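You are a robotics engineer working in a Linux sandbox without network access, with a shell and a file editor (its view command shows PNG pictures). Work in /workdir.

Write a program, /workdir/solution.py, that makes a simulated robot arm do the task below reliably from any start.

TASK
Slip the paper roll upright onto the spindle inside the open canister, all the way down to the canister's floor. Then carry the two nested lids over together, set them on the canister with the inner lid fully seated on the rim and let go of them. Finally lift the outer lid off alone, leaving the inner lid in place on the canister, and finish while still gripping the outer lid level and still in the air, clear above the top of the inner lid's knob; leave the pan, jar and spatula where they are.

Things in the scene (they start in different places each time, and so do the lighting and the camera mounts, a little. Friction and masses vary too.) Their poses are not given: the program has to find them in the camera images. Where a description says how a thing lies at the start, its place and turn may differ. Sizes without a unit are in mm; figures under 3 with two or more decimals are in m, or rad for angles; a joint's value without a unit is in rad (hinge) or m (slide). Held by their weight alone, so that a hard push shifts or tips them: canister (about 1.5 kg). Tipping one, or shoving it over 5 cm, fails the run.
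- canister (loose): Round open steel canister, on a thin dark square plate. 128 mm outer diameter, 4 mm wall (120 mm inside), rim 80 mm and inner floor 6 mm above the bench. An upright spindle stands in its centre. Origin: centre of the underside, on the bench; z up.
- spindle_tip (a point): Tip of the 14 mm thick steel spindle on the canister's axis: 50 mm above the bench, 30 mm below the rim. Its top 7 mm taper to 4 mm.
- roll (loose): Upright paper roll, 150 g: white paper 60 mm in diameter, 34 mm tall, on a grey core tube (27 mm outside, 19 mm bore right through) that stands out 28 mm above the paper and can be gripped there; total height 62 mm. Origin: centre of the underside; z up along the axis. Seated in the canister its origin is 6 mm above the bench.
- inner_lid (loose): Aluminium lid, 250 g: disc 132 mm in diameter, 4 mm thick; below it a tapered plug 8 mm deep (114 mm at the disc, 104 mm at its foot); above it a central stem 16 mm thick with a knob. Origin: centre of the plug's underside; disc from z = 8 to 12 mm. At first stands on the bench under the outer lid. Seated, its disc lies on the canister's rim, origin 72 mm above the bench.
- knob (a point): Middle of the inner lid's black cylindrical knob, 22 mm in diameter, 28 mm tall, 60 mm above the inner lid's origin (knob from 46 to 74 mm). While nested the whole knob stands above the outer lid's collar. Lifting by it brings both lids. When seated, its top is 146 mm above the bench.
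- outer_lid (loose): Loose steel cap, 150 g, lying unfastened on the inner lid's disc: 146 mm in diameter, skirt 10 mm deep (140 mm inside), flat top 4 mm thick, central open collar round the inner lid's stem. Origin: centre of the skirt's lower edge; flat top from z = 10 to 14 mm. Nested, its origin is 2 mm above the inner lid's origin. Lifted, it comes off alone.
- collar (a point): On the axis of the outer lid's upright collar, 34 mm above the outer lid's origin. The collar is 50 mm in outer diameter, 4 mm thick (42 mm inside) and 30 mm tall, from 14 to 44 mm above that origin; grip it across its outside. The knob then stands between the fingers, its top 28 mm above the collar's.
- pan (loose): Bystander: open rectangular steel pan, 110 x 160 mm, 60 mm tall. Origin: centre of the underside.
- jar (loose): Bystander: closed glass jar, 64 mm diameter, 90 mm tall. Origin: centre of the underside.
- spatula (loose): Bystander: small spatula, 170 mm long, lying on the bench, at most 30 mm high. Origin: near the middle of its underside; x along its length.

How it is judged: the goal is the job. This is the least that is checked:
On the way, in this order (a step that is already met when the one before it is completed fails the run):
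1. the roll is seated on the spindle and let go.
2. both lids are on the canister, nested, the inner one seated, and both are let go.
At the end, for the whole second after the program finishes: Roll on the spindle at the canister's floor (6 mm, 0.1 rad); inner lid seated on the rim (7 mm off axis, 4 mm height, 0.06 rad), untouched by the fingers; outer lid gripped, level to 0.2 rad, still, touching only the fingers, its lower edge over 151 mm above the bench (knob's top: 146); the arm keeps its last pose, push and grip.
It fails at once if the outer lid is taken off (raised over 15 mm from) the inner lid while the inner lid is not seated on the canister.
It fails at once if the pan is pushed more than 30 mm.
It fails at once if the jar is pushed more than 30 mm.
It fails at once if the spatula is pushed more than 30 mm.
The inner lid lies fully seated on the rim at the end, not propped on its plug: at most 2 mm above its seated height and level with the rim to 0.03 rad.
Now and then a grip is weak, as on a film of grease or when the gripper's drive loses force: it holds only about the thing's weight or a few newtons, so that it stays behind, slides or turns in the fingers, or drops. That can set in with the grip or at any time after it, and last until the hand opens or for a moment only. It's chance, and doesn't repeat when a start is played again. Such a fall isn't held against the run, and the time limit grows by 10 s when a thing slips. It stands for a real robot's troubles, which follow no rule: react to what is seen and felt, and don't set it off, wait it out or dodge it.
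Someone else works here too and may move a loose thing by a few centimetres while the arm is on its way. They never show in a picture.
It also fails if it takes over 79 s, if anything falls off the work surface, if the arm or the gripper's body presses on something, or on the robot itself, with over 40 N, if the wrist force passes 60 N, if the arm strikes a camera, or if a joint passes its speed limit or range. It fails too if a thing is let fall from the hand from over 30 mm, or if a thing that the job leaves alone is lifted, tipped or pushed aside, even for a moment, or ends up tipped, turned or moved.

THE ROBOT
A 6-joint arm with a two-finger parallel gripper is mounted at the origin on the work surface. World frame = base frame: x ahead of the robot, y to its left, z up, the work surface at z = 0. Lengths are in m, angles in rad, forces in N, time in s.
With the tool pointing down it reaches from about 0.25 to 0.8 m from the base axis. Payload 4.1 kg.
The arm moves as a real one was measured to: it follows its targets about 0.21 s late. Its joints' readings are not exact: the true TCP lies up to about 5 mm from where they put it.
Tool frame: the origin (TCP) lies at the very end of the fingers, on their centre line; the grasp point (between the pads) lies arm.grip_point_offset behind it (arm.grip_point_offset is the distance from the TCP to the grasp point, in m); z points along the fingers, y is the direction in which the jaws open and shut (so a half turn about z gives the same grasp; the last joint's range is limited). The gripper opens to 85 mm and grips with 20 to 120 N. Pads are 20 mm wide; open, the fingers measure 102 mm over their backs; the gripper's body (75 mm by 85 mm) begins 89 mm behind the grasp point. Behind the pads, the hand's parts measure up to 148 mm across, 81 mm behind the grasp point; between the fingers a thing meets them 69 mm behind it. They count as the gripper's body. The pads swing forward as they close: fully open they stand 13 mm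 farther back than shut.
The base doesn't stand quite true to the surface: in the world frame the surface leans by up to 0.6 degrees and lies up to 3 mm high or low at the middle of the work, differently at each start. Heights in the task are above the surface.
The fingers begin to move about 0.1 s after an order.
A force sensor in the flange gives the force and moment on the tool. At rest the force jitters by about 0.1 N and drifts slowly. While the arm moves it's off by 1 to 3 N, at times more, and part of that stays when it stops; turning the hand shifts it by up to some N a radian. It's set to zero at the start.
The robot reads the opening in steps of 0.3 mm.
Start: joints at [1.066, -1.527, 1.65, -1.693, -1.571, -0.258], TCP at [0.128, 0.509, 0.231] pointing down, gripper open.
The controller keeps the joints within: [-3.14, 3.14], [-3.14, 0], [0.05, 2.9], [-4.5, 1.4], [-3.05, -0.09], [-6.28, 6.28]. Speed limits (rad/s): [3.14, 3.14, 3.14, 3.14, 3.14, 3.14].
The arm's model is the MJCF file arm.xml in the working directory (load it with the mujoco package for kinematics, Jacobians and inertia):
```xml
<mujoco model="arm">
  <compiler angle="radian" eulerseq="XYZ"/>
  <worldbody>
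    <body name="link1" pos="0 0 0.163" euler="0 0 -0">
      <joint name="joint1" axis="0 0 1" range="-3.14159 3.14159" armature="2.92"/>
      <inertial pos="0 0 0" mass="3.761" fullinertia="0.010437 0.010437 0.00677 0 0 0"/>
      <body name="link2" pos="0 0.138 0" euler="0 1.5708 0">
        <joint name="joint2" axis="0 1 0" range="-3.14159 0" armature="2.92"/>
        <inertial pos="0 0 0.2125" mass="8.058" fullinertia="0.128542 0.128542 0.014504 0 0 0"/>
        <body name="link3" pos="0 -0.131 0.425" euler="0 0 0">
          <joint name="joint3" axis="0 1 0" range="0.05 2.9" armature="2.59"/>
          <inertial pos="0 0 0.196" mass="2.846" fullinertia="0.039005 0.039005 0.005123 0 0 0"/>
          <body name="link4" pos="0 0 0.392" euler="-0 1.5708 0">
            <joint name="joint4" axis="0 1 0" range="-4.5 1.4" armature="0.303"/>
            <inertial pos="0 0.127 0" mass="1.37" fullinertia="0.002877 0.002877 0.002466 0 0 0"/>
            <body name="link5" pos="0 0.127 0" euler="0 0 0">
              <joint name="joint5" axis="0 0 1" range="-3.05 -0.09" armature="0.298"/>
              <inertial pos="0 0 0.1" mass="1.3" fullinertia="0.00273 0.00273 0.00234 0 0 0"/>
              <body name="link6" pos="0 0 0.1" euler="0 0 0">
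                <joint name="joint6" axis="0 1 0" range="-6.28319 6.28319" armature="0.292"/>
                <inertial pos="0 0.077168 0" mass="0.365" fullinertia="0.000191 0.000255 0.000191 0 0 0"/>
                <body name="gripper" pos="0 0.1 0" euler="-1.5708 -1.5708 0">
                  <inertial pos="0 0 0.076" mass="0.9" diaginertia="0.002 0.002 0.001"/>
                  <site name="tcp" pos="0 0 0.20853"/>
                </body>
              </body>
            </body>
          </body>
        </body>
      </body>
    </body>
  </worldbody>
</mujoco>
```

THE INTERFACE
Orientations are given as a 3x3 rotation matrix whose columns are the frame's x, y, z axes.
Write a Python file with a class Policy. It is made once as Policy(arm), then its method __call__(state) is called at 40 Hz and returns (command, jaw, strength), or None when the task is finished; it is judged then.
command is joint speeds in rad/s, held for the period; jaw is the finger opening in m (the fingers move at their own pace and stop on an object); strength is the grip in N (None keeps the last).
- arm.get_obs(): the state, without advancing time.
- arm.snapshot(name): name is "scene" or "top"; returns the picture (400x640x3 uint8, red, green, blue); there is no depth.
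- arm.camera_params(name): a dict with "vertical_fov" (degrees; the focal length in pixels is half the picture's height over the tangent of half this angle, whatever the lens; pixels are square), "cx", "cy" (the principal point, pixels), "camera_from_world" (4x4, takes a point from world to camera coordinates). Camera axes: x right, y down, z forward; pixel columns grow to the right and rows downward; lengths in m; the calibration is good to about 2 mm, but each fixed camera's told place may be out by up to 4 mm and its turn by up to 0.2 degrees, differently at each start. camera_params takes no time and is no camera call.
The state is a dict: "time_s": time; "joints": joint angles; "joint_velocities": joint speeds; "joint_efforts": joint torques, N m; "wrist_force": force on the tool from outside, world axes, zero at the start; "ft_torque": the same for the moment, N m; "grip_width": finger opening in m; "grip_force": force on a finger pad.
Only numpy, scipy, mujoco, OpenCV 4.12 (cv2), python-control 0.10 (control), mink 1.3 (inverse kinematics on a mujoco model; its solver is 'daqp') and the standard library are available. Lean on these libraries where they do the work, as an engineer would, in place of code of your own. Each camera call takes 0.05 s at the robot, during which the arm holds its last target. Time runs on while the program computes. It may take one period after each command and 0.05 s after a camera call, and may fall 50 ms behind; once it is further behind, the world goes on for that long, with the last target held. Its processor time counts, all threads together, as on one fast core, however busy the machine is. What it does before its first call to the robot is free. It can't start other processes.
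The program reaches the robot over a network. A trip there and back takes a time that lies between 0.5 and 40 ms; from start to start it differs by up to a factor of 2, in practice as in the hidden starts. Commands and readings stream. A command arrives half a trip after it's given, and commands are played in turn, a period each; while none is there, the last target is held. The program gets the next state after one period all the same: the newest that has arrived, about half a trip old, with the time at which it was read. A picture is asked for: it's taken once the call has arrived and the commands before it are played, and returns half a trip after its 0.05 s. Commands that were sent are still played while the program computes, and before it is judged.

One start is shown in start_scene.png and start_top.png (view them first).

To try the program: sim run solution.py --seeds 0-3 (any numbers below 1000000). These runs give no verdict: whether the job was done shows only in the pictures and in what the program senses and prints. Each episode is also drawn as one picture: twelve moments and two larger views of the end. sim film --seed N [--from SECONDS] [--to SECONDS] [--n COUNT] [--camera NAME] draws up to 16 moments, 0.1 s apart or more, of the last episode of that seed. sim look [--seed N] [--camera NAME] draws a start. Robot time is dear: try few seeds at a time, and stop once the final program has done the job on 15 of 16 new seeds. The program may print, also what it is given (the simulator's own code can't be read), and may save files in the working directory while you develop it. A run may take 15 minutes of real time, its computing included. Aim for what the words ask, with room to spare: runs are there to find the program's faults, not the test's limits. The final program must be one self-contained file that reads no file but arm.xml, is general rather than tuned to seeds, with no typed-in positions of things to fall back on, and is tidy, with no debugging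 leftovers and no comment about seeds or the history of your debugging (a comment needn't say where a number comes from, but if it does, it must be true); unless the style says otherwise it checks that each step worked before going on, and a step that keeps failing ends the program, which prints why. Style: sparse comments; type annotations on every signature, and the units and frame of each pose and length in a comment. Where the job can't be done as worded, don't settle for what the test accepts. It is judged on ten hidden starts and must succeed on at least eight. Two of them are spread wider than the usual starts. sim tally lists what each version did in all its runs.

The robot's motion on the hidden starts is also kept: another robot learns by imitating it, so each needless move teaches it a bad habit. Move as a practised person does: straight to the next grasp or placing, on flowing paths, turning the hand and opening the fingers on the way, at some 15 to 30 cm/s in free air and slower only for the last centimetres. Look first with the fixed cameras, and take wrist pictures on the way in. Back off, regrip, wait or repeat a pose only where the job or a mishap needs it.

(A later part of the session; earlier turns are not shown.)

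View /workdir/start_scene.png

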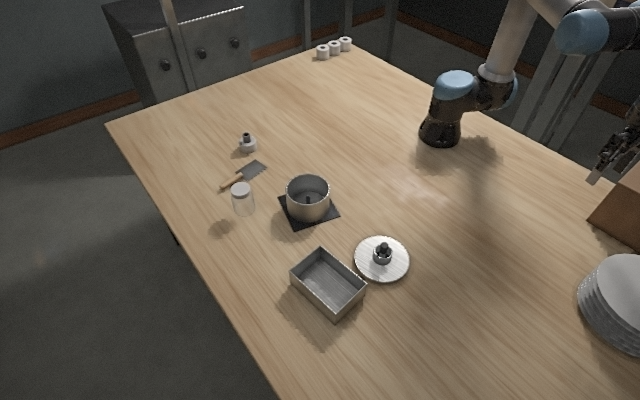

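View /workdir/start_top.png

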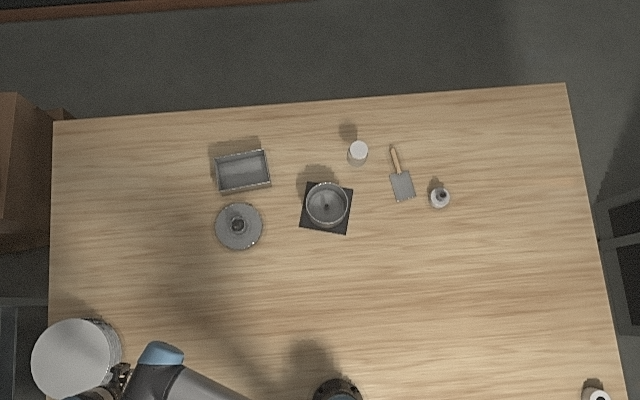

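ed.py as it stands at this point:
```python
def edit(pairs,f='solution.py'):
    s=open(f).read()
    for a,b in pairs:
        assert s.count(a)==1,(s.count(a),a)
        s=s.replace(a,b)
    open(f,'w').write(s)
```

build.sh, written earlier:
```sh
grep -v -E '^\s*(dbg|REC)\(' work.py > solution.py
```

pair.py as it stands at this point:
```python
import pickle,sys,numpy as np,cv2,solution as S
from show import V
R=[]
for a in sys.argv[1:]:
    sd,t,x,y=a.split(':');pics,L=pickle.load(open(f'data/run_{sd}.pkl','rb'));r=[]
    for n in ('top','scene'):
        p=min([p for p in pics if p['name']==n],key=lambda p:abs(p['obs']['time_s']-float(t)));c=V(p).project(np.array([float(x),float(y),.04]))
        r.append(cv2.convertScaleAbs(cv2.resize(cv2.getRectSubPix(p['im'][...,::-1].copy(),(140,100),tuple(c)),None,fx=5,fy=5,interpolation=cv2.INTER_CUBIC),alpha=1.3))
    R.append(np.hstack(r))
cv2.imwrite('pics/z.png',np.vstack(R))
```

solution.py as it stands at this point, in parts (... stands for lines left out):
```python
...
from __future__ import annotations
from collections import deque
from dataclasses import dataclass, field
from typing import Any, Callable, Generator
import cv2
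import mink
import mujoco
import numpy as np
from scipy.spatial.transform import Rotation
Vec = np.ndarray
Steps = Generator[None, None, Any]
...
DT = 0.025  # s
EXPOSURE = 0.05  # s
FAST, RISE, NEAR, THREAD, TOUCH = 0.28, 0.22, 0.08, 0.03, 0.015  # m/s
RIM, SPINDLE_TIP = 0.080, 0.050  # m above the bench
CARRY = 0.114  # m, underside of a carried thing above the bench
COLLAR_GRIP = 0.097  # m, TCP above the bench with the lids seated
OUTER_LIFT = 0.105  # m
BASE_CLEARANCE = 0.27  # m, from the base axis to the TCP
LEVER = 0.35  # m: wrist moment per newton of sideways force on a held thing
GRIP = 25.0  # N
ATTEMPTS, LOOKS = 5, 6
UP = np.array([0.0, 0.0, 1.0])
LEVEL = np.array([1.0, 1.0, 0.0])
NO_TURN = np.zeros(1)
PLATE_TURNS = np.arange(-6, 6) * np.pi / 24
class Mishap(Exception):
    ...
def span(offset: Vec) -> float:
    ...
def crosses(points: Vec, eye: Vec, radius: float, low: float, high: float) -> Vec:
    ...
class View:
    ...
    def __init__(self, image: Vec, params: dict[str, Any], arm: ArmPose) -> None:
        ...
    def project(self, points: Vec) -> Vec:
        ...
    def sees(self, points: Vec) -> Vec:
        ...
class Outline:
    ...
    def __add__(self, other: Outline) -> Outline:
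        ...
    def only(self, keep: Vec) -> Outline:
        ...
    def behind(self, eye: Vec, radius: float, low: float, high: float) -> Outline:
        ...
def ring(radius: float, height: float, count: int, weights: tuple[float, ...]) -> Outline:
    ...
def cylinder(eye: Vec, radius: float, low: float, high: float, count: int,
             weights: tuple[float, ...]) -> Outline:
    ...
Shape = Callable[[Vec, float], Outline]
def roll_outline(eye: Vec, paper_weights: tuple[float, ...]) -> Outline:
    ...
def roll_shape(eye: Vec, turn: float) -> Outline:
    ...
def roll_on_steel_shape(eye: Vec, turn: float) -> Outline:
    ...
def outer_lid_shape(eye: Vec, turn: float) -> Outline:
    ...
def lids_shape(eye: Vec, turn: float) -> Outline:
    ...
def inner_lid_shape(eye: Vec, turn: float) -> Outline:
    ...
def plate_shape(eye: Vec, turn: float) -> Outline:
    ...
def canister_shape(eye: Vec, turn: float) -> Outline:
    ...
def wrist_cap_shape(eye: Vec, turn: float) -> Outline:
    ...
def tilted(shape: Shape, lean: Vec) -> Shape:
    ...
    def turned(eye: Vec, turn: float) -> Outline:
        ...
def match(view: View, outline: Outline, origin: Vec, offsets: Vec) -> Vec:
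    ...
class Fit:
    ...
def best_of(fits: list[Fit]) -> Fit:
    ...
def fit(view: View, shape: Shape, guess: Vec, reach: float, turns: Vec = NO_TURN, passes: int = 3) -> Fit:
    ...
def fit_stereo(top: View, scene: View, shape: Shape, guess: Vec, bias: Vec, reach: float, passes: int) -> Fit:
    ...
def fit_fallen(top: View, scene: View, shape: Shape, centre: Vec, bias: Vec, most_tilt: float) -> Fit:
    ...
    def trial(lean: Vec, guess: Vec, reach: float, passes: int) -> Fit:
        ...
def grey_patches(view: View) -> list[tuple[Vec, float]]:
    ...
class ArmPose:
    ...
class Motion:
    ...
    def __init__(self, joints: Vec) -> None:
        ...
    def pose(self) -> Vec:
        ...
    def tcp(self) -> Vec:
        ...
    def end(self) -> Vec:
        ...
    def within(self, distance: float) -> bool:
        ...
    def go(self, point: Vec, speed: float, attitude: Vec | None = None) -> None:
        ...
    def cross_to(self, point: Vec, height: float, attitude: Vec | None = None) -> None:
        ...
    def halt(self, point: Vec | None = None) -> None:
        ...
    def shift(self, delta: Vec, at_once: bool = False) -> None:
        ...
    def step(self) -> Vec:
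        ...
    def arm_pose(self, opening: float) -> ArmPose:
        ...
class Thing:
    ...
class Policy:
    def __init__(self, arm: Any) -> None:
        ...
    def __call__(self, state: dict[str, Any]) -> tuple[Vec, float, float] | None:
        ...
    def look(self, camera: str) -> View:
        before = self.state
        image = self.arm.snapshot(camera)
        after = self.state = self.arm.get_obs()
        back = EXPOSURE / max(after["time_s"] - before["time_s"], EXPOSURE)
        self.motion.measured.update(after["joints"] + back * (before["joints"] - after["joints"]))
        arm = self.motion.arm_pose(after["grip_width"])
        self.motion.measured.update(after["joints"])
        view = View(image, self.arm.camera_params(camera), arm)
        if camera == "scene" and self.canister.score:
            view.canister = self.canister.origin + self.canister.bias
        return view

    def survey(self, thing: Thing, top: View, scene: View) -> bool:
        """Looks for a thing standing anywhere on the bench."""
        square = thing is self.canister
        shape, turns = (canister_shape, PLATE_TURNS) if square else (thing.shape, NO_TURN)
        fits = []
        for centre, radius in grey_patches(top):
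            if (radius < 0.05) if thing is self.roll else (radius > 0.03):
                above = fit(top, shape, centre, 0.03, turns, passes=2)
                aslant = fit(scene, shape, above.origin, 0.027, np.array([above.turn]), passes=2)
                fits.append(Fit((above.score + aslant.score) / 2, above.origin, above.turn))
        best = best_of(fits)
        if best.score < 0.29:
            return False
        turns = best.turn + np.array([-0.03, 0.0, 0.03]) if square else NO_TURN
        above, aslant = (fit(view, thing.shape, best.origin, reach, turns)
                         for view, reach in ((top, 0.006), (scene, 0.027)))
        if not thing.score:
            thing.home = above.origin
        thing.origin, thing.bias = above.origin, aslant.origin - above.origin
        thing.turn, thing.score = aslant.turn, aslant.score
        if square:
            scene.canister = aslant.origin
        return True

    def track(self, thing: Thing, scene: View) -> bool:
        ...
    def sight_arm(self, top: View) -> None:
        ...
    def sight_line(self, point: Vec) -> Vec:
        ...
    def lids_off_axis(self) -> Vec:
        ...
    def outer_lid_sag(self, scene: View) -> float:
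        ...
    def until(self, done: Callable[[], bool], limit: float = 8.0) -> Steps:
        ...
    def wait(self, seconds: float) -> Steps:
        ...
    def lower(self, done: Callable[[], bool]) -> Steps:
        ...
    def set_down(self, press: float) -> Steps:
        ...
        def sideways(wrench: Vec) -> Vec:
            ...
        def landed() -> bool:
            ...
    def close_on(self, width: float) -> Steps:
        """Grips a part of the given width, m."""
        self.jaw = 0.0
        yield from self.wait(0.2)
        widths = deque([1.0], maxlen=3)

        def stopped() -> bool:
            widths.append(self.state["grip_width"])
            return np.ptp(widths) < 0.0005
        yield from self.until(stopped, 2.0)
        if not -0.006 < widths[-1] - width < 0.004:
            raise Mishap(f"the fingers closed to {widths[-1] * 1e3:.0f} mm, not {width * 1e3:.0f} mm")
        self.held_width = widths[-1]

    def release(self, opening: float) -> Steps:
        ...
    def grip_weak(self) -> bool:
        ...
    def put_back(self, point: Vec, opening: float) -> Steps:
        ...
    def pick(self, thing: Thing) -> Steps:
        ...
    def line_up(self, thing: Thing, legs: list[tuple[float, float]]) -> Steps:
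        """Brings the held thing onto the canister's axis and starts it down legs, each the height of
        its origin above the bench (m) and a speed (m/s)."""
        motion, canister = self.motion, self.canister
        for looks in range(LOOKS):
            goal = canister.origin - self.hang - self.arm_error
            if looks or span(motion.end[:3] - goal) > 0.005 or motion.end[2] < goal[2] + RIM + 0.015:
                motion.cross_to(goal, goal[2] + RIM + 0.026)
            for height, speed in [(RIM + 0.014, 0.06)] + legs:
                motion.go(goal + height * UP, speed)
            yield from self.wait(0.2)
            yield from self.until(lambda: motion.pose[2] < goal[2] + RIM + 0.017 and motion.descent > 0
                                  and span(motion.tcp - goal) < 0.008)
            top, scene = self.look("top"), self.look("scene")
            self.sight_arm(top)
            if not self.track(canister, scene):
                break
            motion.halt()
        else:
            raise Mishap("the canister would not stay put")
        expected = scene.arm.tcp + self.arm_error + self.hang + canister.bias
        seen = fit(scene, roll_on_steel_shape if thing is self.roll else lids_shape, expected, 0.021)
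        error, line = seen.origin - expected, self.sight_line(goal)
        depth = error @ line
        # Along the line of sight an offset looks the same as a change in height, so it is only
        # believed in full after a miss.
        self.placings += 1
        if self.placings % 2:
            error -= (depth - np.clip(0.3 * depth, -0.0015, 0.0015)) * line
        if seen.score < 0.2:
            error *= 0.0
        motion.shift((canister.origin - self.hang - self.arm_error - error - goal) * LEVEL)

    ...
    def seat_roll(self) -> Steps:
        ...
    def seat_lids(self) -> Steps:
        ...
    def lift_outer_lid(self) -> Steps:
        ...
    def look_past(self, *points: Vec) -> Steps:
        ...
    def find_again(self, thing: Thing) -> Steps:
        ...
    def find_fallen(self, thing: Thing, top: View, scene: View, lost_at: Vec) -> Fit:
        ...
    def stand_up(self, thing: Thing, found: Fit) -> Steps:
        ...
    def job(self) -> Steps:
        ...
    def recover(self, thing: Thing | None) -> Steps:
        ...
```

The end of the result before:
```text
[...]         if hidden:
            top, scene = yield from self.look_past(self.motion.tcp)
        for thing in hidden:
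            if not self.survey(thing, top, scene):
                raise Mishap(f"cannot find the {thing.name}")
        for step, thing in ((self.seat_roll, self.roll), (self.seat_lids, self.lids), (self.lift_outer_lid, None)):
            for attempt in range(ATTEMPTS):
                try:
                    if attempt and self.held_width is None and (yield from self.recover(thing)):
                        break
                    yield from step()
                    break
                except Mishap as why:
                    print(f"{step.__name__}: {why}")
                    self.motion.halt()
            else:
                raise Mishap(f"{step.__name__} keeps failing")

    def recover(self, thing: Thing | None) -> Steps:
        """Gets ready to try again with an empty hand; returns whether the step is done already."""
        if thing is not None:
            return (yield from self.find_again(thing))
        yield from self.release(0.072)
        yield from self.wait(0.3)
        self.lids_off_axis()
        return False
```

```bash
cd /workdir; python - <<'E'
from ed import edit
edit([
('''                fits.append(Fit((above.score + aslant.score) / 2, above.origin, above.turn))
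''','''                if square or span(above.origin - self.canister.origin) > 0.085:
                    fits.append(Fit((above.score + aslant.score) / 2, above.origin, above.turn))
'''),
("            return np.ptp(widths) < 0.0005\n","            return np.ptp(widths) < 0.0005 and (self.state[\"grip_force\"] > 0.5 or widths[-1] < 0.005)\n"),
("widths[-1] - width < 0.004","widths[-1] - width < 0.0025"),
("        after = self.state = self.arm.get_obs()\n","        after = self.state = self.arm.get_obs()\n        # The picture is taken at the start of the camera call, while the arm may still be moving.\n"),
("        if seen.score < 0.2:\n            error *= 0.0\n","        if seen.score < 0.2:\n            error = np.zeros(3)\n"),
],'work.py')
E
sh build.sh; grep -n -E "dbg|REC|seed" solution.py; awk 'length>120{print FNR}' solution.py; python -m pyflakes solution.py 2>/dev/null; sim run solution.py --seeds 100-107 | sed 's/(forces smoothed.*limit)//'
```

```text
seed 100: ran (22.9 s, 0.14 s of it while the program computed)
  peaks : {'wrist_N': 11.45, 'joint_speed': 0.31}
  printed:
    Done: the inner lid is on the canister and the outer lid is held above it.
seed 101: ran (20.76 s, 0.23 s of it while the program computed)
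  peaks : {'wrist_N': 25.56, 'joint_speed': 0.22}
  printed:
    Done: the inner lid is on the canister and the outer lid is held above it.
seed 102: ran (21.08 s, 0.15 s of it while the program computed)
  peaks : {'wrist_N': 33.89, 'joint_speed': 0.27}; upsets: ['roll was moved 26 mm at 1.5 s']
  printed:
    Done: the inner lid is on the canister and the outer lid is held above it.
seed 103: ran (24.35 s, 0.17 s of it while the program computed)
  peaks : {'wrist_N': 27.61, 'joint_speed': 0.28}; upsets: ['roll was moved 18 mm at 3.5 s']
  printed:
    Done: the inner lid is on the canister and the outer lid is held above it.
seed 104: ran (23.9 s, 0.13 s of it while the program computed)
  peaks : {'wrist_N': 24.03, 'joint_speed': 0.3}
  printed:
    seat_roll: the grip was too weak
    Done: the inner lid is on the canister and the outer lid is held above it.
seed 105: ran (21.58 s, 0.12 s of it while the program computed)
  peaks : {'wrist_N': 22.87, 'joint_speed': 0.23}; upsets: ['roll was moved 29 mm at 2.0 s']
  printed:
    Done: the inner lid is on the canister and the outer lid is held above it.
seed 106: ran (23.2 s, 0.17 s of it while the program computed)
  peaks : {'wrist_N': 11.82, 'joint_speed': 0.24}
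  printed:
    Done: the inner lid is on the canister and the outer lid is held above it.
seed 107: ran (22.88 s, 0.17 s of it while the program computed)
  peaks : {'wrist_N': 21.45, 'joint_speed': 0.26}
  printed:
    seat_lids: the grip was too weak
    Done: the inner lid is on the canister and the outer lid is held above it.
seed 100 drawn, picture: /workdir/pics/film_51_100.png
seed 101 drawn, picture: /workdir/pics/film_51_101.png
seed 102 drawn, picture: /workdir/pics/film_51_102.png
seed 103 drawn, picture: /workdir/pics/film_51_103.png
seed 104 drawn, picture: /workdir/pics/film_51_104.png
seed 105 drawn, picture: /workdir/pics/film_51_105.png
seed 106 drawn, picture: /workdir/pics/film_51_106.png
seed 107 drawn, picture: /workdir/pics/film_51_107.png
8 run
```

```bash
cd /workdir; sim run solution.py --seeds 108-115 | sed 's/(forces smoothed.*limit)//' | grep -v drawn; python - <<'E'
import cv2,glob,numpy as np
T=[];M=[]
for s in range(100,116):
    im=cv2.imread(glob.glob(f'pics/film_*_{s}.png')[0]);c=cv2.resize(im[740:1020,720:1080],None,fx=1.3,fy=1.3,interpolation=cv2.INTER_CUBIC)
    cv2.putText(c,str(s),(3,15),0,.5,(0,255,255));T.append(c)
cv2.imwrite('pics/z.png',np.vstack([np.hstack(T[i:i+4]) for i in range(0,16,4)]))
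E
sim tally | tail -4
```

View /workdir/pics/z.png

View /workdir/pics/film_51_102.png

```text
seed 108: ran (22.21 s, 0.14 s of it while the program computed)
  peaks : {'wrist_N': 12.3, 'joint_speed': 0.22}; upsets: ['roll was moved 27 mm at 1.4 s']
  printed:
    Done: the inner lid is on the canister and the outer lid is held above it.
seed 109: ran (23.77 s, 0.14 s of it while the program computed)
  peaks : {'wrist_N': 22.48, 'joint_speed': 0.31}
  printed:
    Done: the inner lid is on the canister and the outer lid is held above it.
seed 110: ran (27.17 s, 0.12 s of it while the program computed)
  peaks : {'wrist_N': 12.84, 'joint_speed': 0.33}
  printed:
    seat_lids: the load slipped out of the fingers
    seat_lids: the grip was too weak
    Done: the inner lid is on the canister and the outer lid is held above it.
seed 111: ran (24.09 s, 0.13 s of it while the program computed)
  peaks : {'wrist_N': 16.13, 'joint_speed': 0.34}
  printed:
    Done: the inner lid is on the canister and the outer lid is held above it.
seed 112: ran (22.21 s, 0.15 s of it while the program computed)
  peaks : {'wrist_N': 15.5, 'joint_speed': 0.3}
  printed:
    Done: the inner lid is on the canister and the outer lid is held above it.
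seed 113: ran (21.54 s, 0.13 s of it while the program computed)
  peaks : {'wrist_N': 22.85, 'joint_speed': 0.27}
  printed:
    Done: the inner lid is on the canister and the outer lid is held above it.
seed 114: ran (22.92 s, 0.19 s of it while the program computed)
  peaks : {'wrist_N': 23.03, 'joint_speed': 0.35}
  printed:
    Done: the inner lid is on the canister and the outer lid is held above it.
seed 115: ran (21.18 s, 0.15 s of it while the program computed)
  peaks : {'wrist_N': 15.06, 'joint_speed': 0.24}
  printed:
    Done: the inner lid is on the canister and the outer lid is held above it.
8 run
version 14, dev.py: 1 runs, on seeds 25; peak wrist force 18 N, highest fall 70 mm, largest shift of a thing to be left alone 0 mm
version 15, dev.py: 1 runs, on seeds 26; peak wrist force 20 N, highest fall 41 mm, largest shift of a thing to be left alone 0 mm
version 16, dev.py: 3 runs, on seeds 30-32; peak wrist force 18 N, highest fall 0 mm, largest shift of a thing to be left alone 0 mm
version 17, solution.py as it stands: 16 runs, on seeds 100-115; peak wrist force 34 N, highest fall 0 mm, largest shift of a thing to be left alone 0 mm
```

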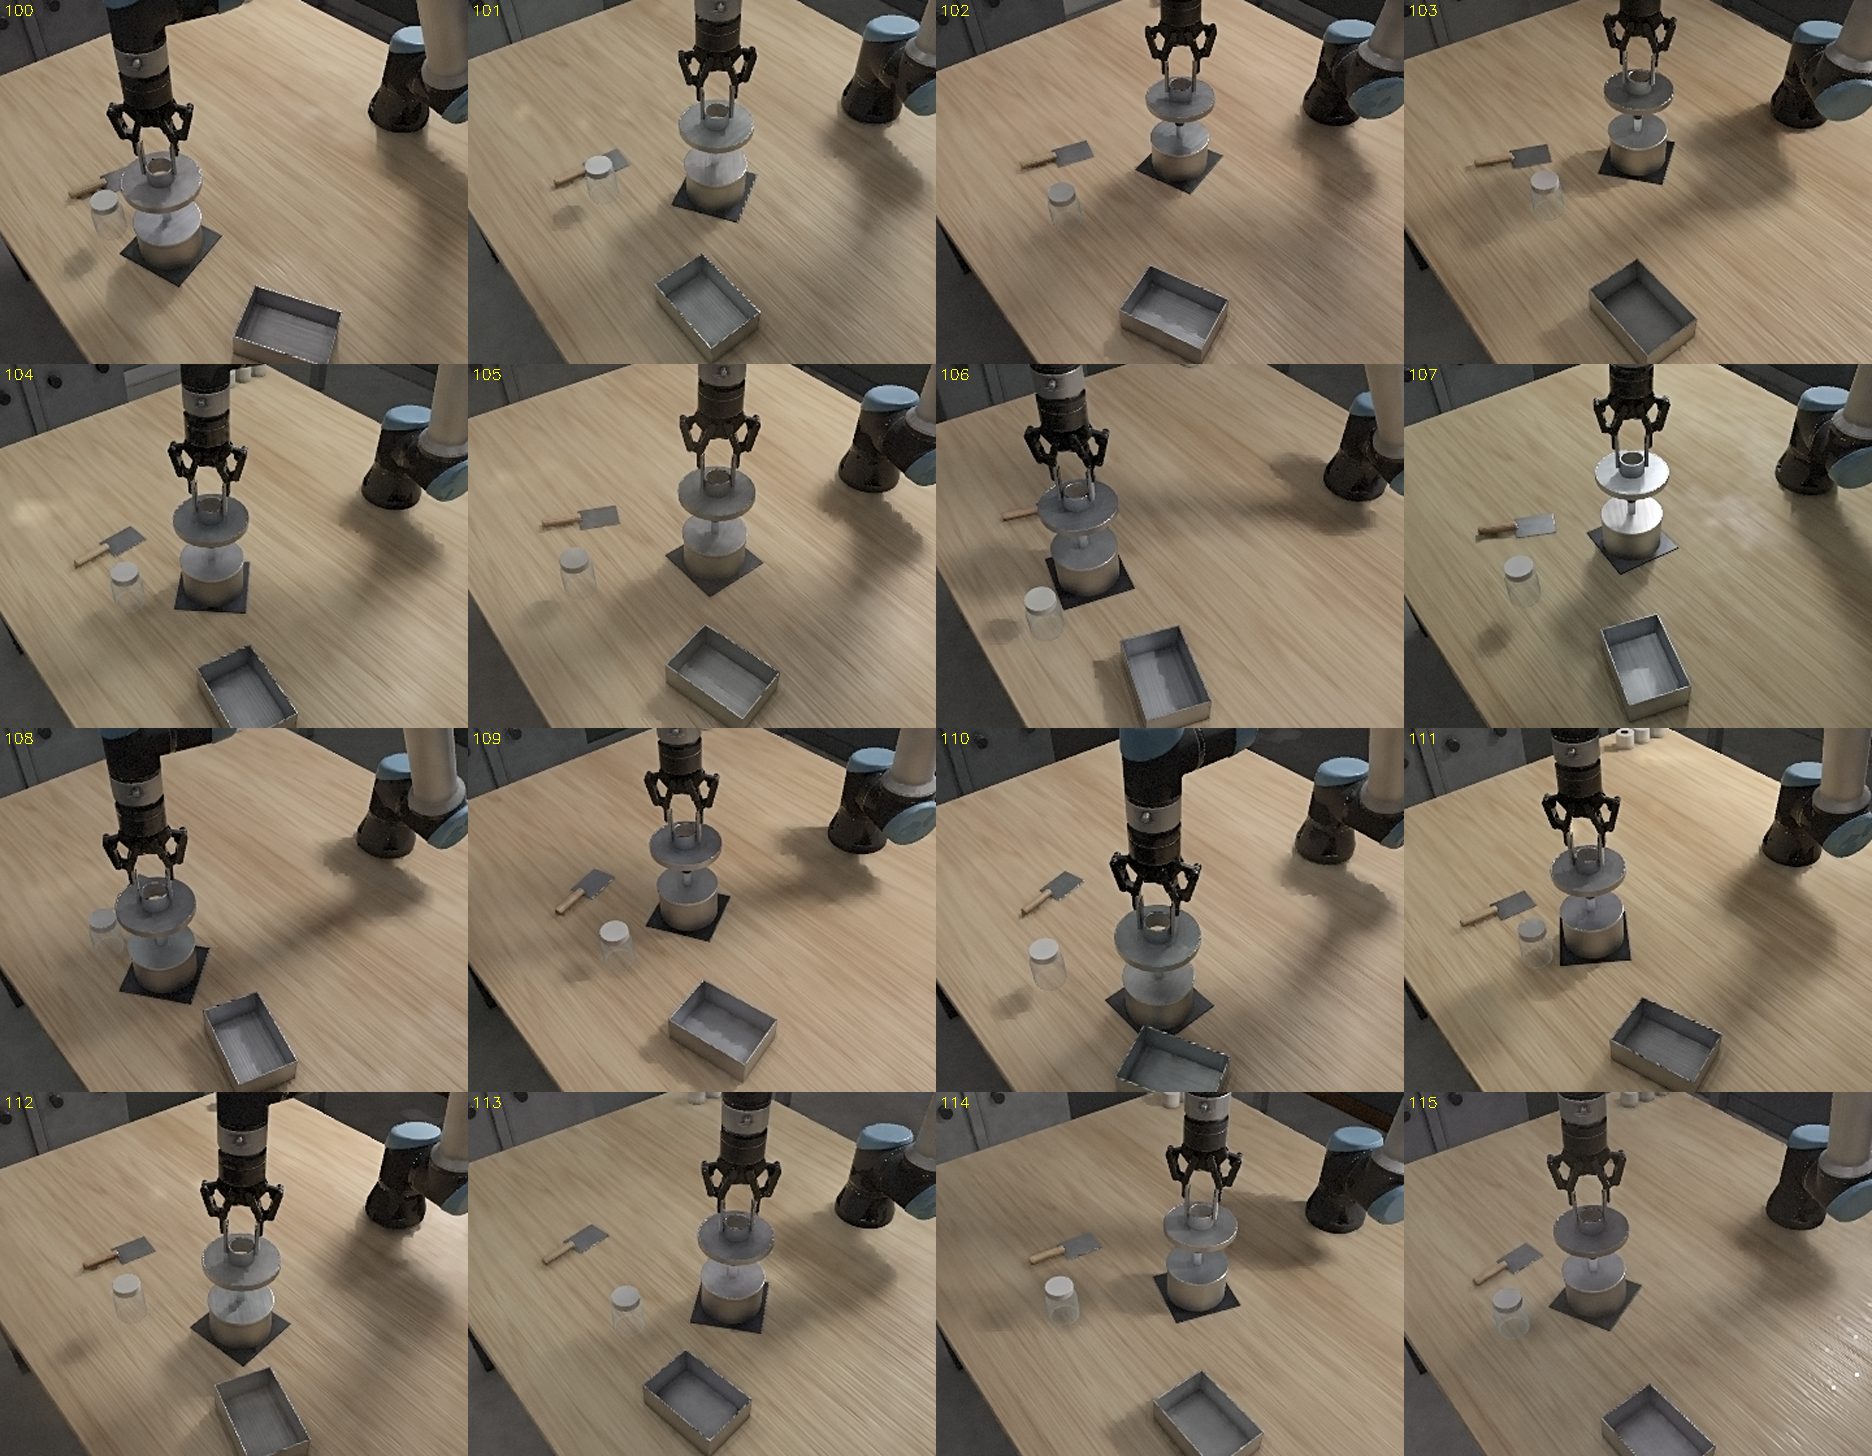

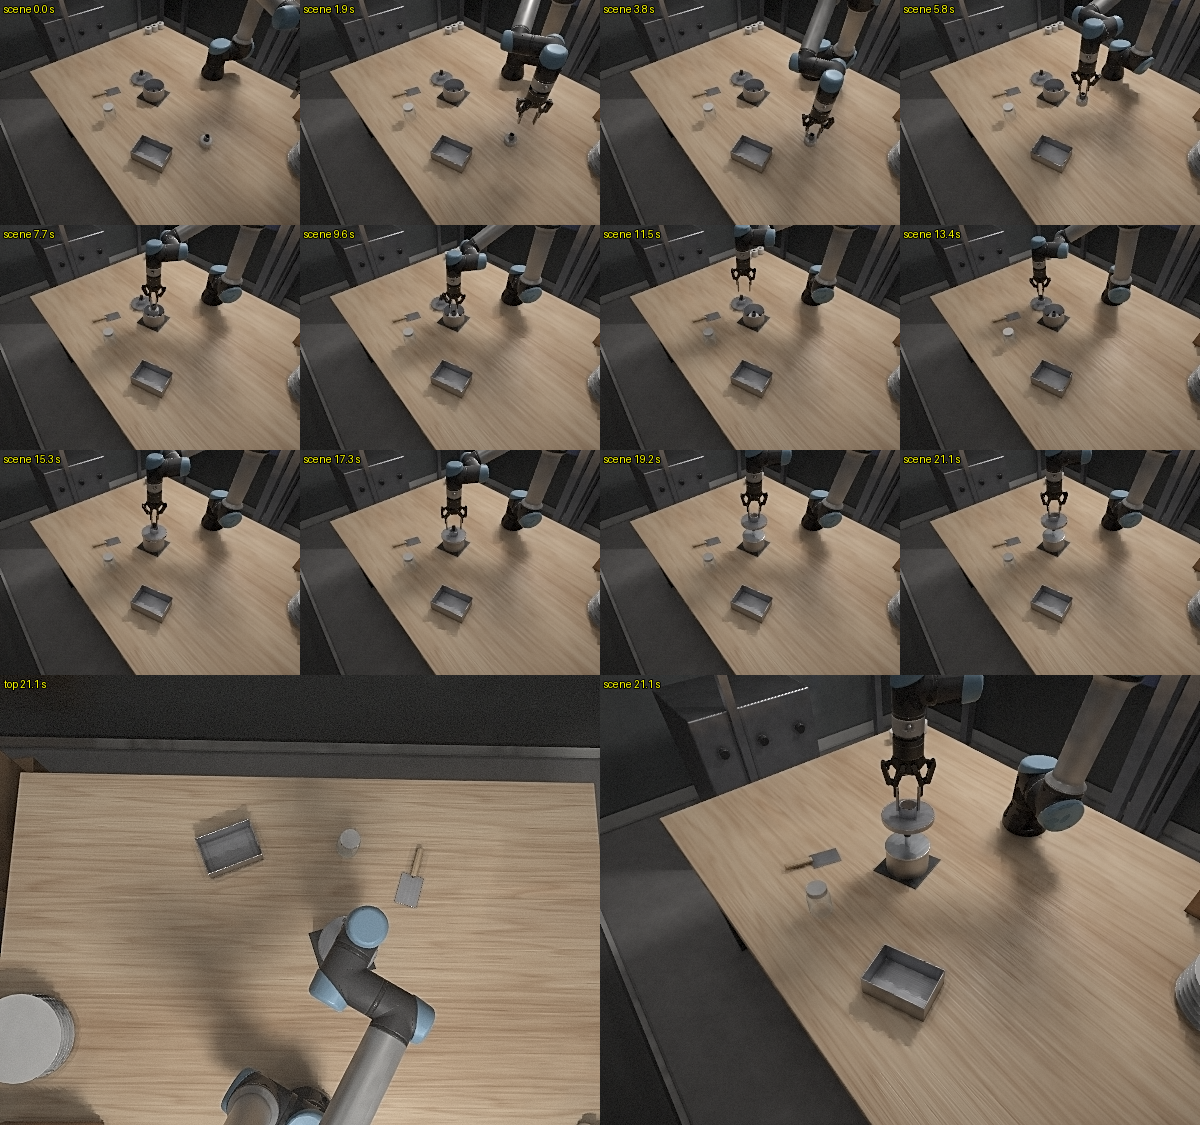

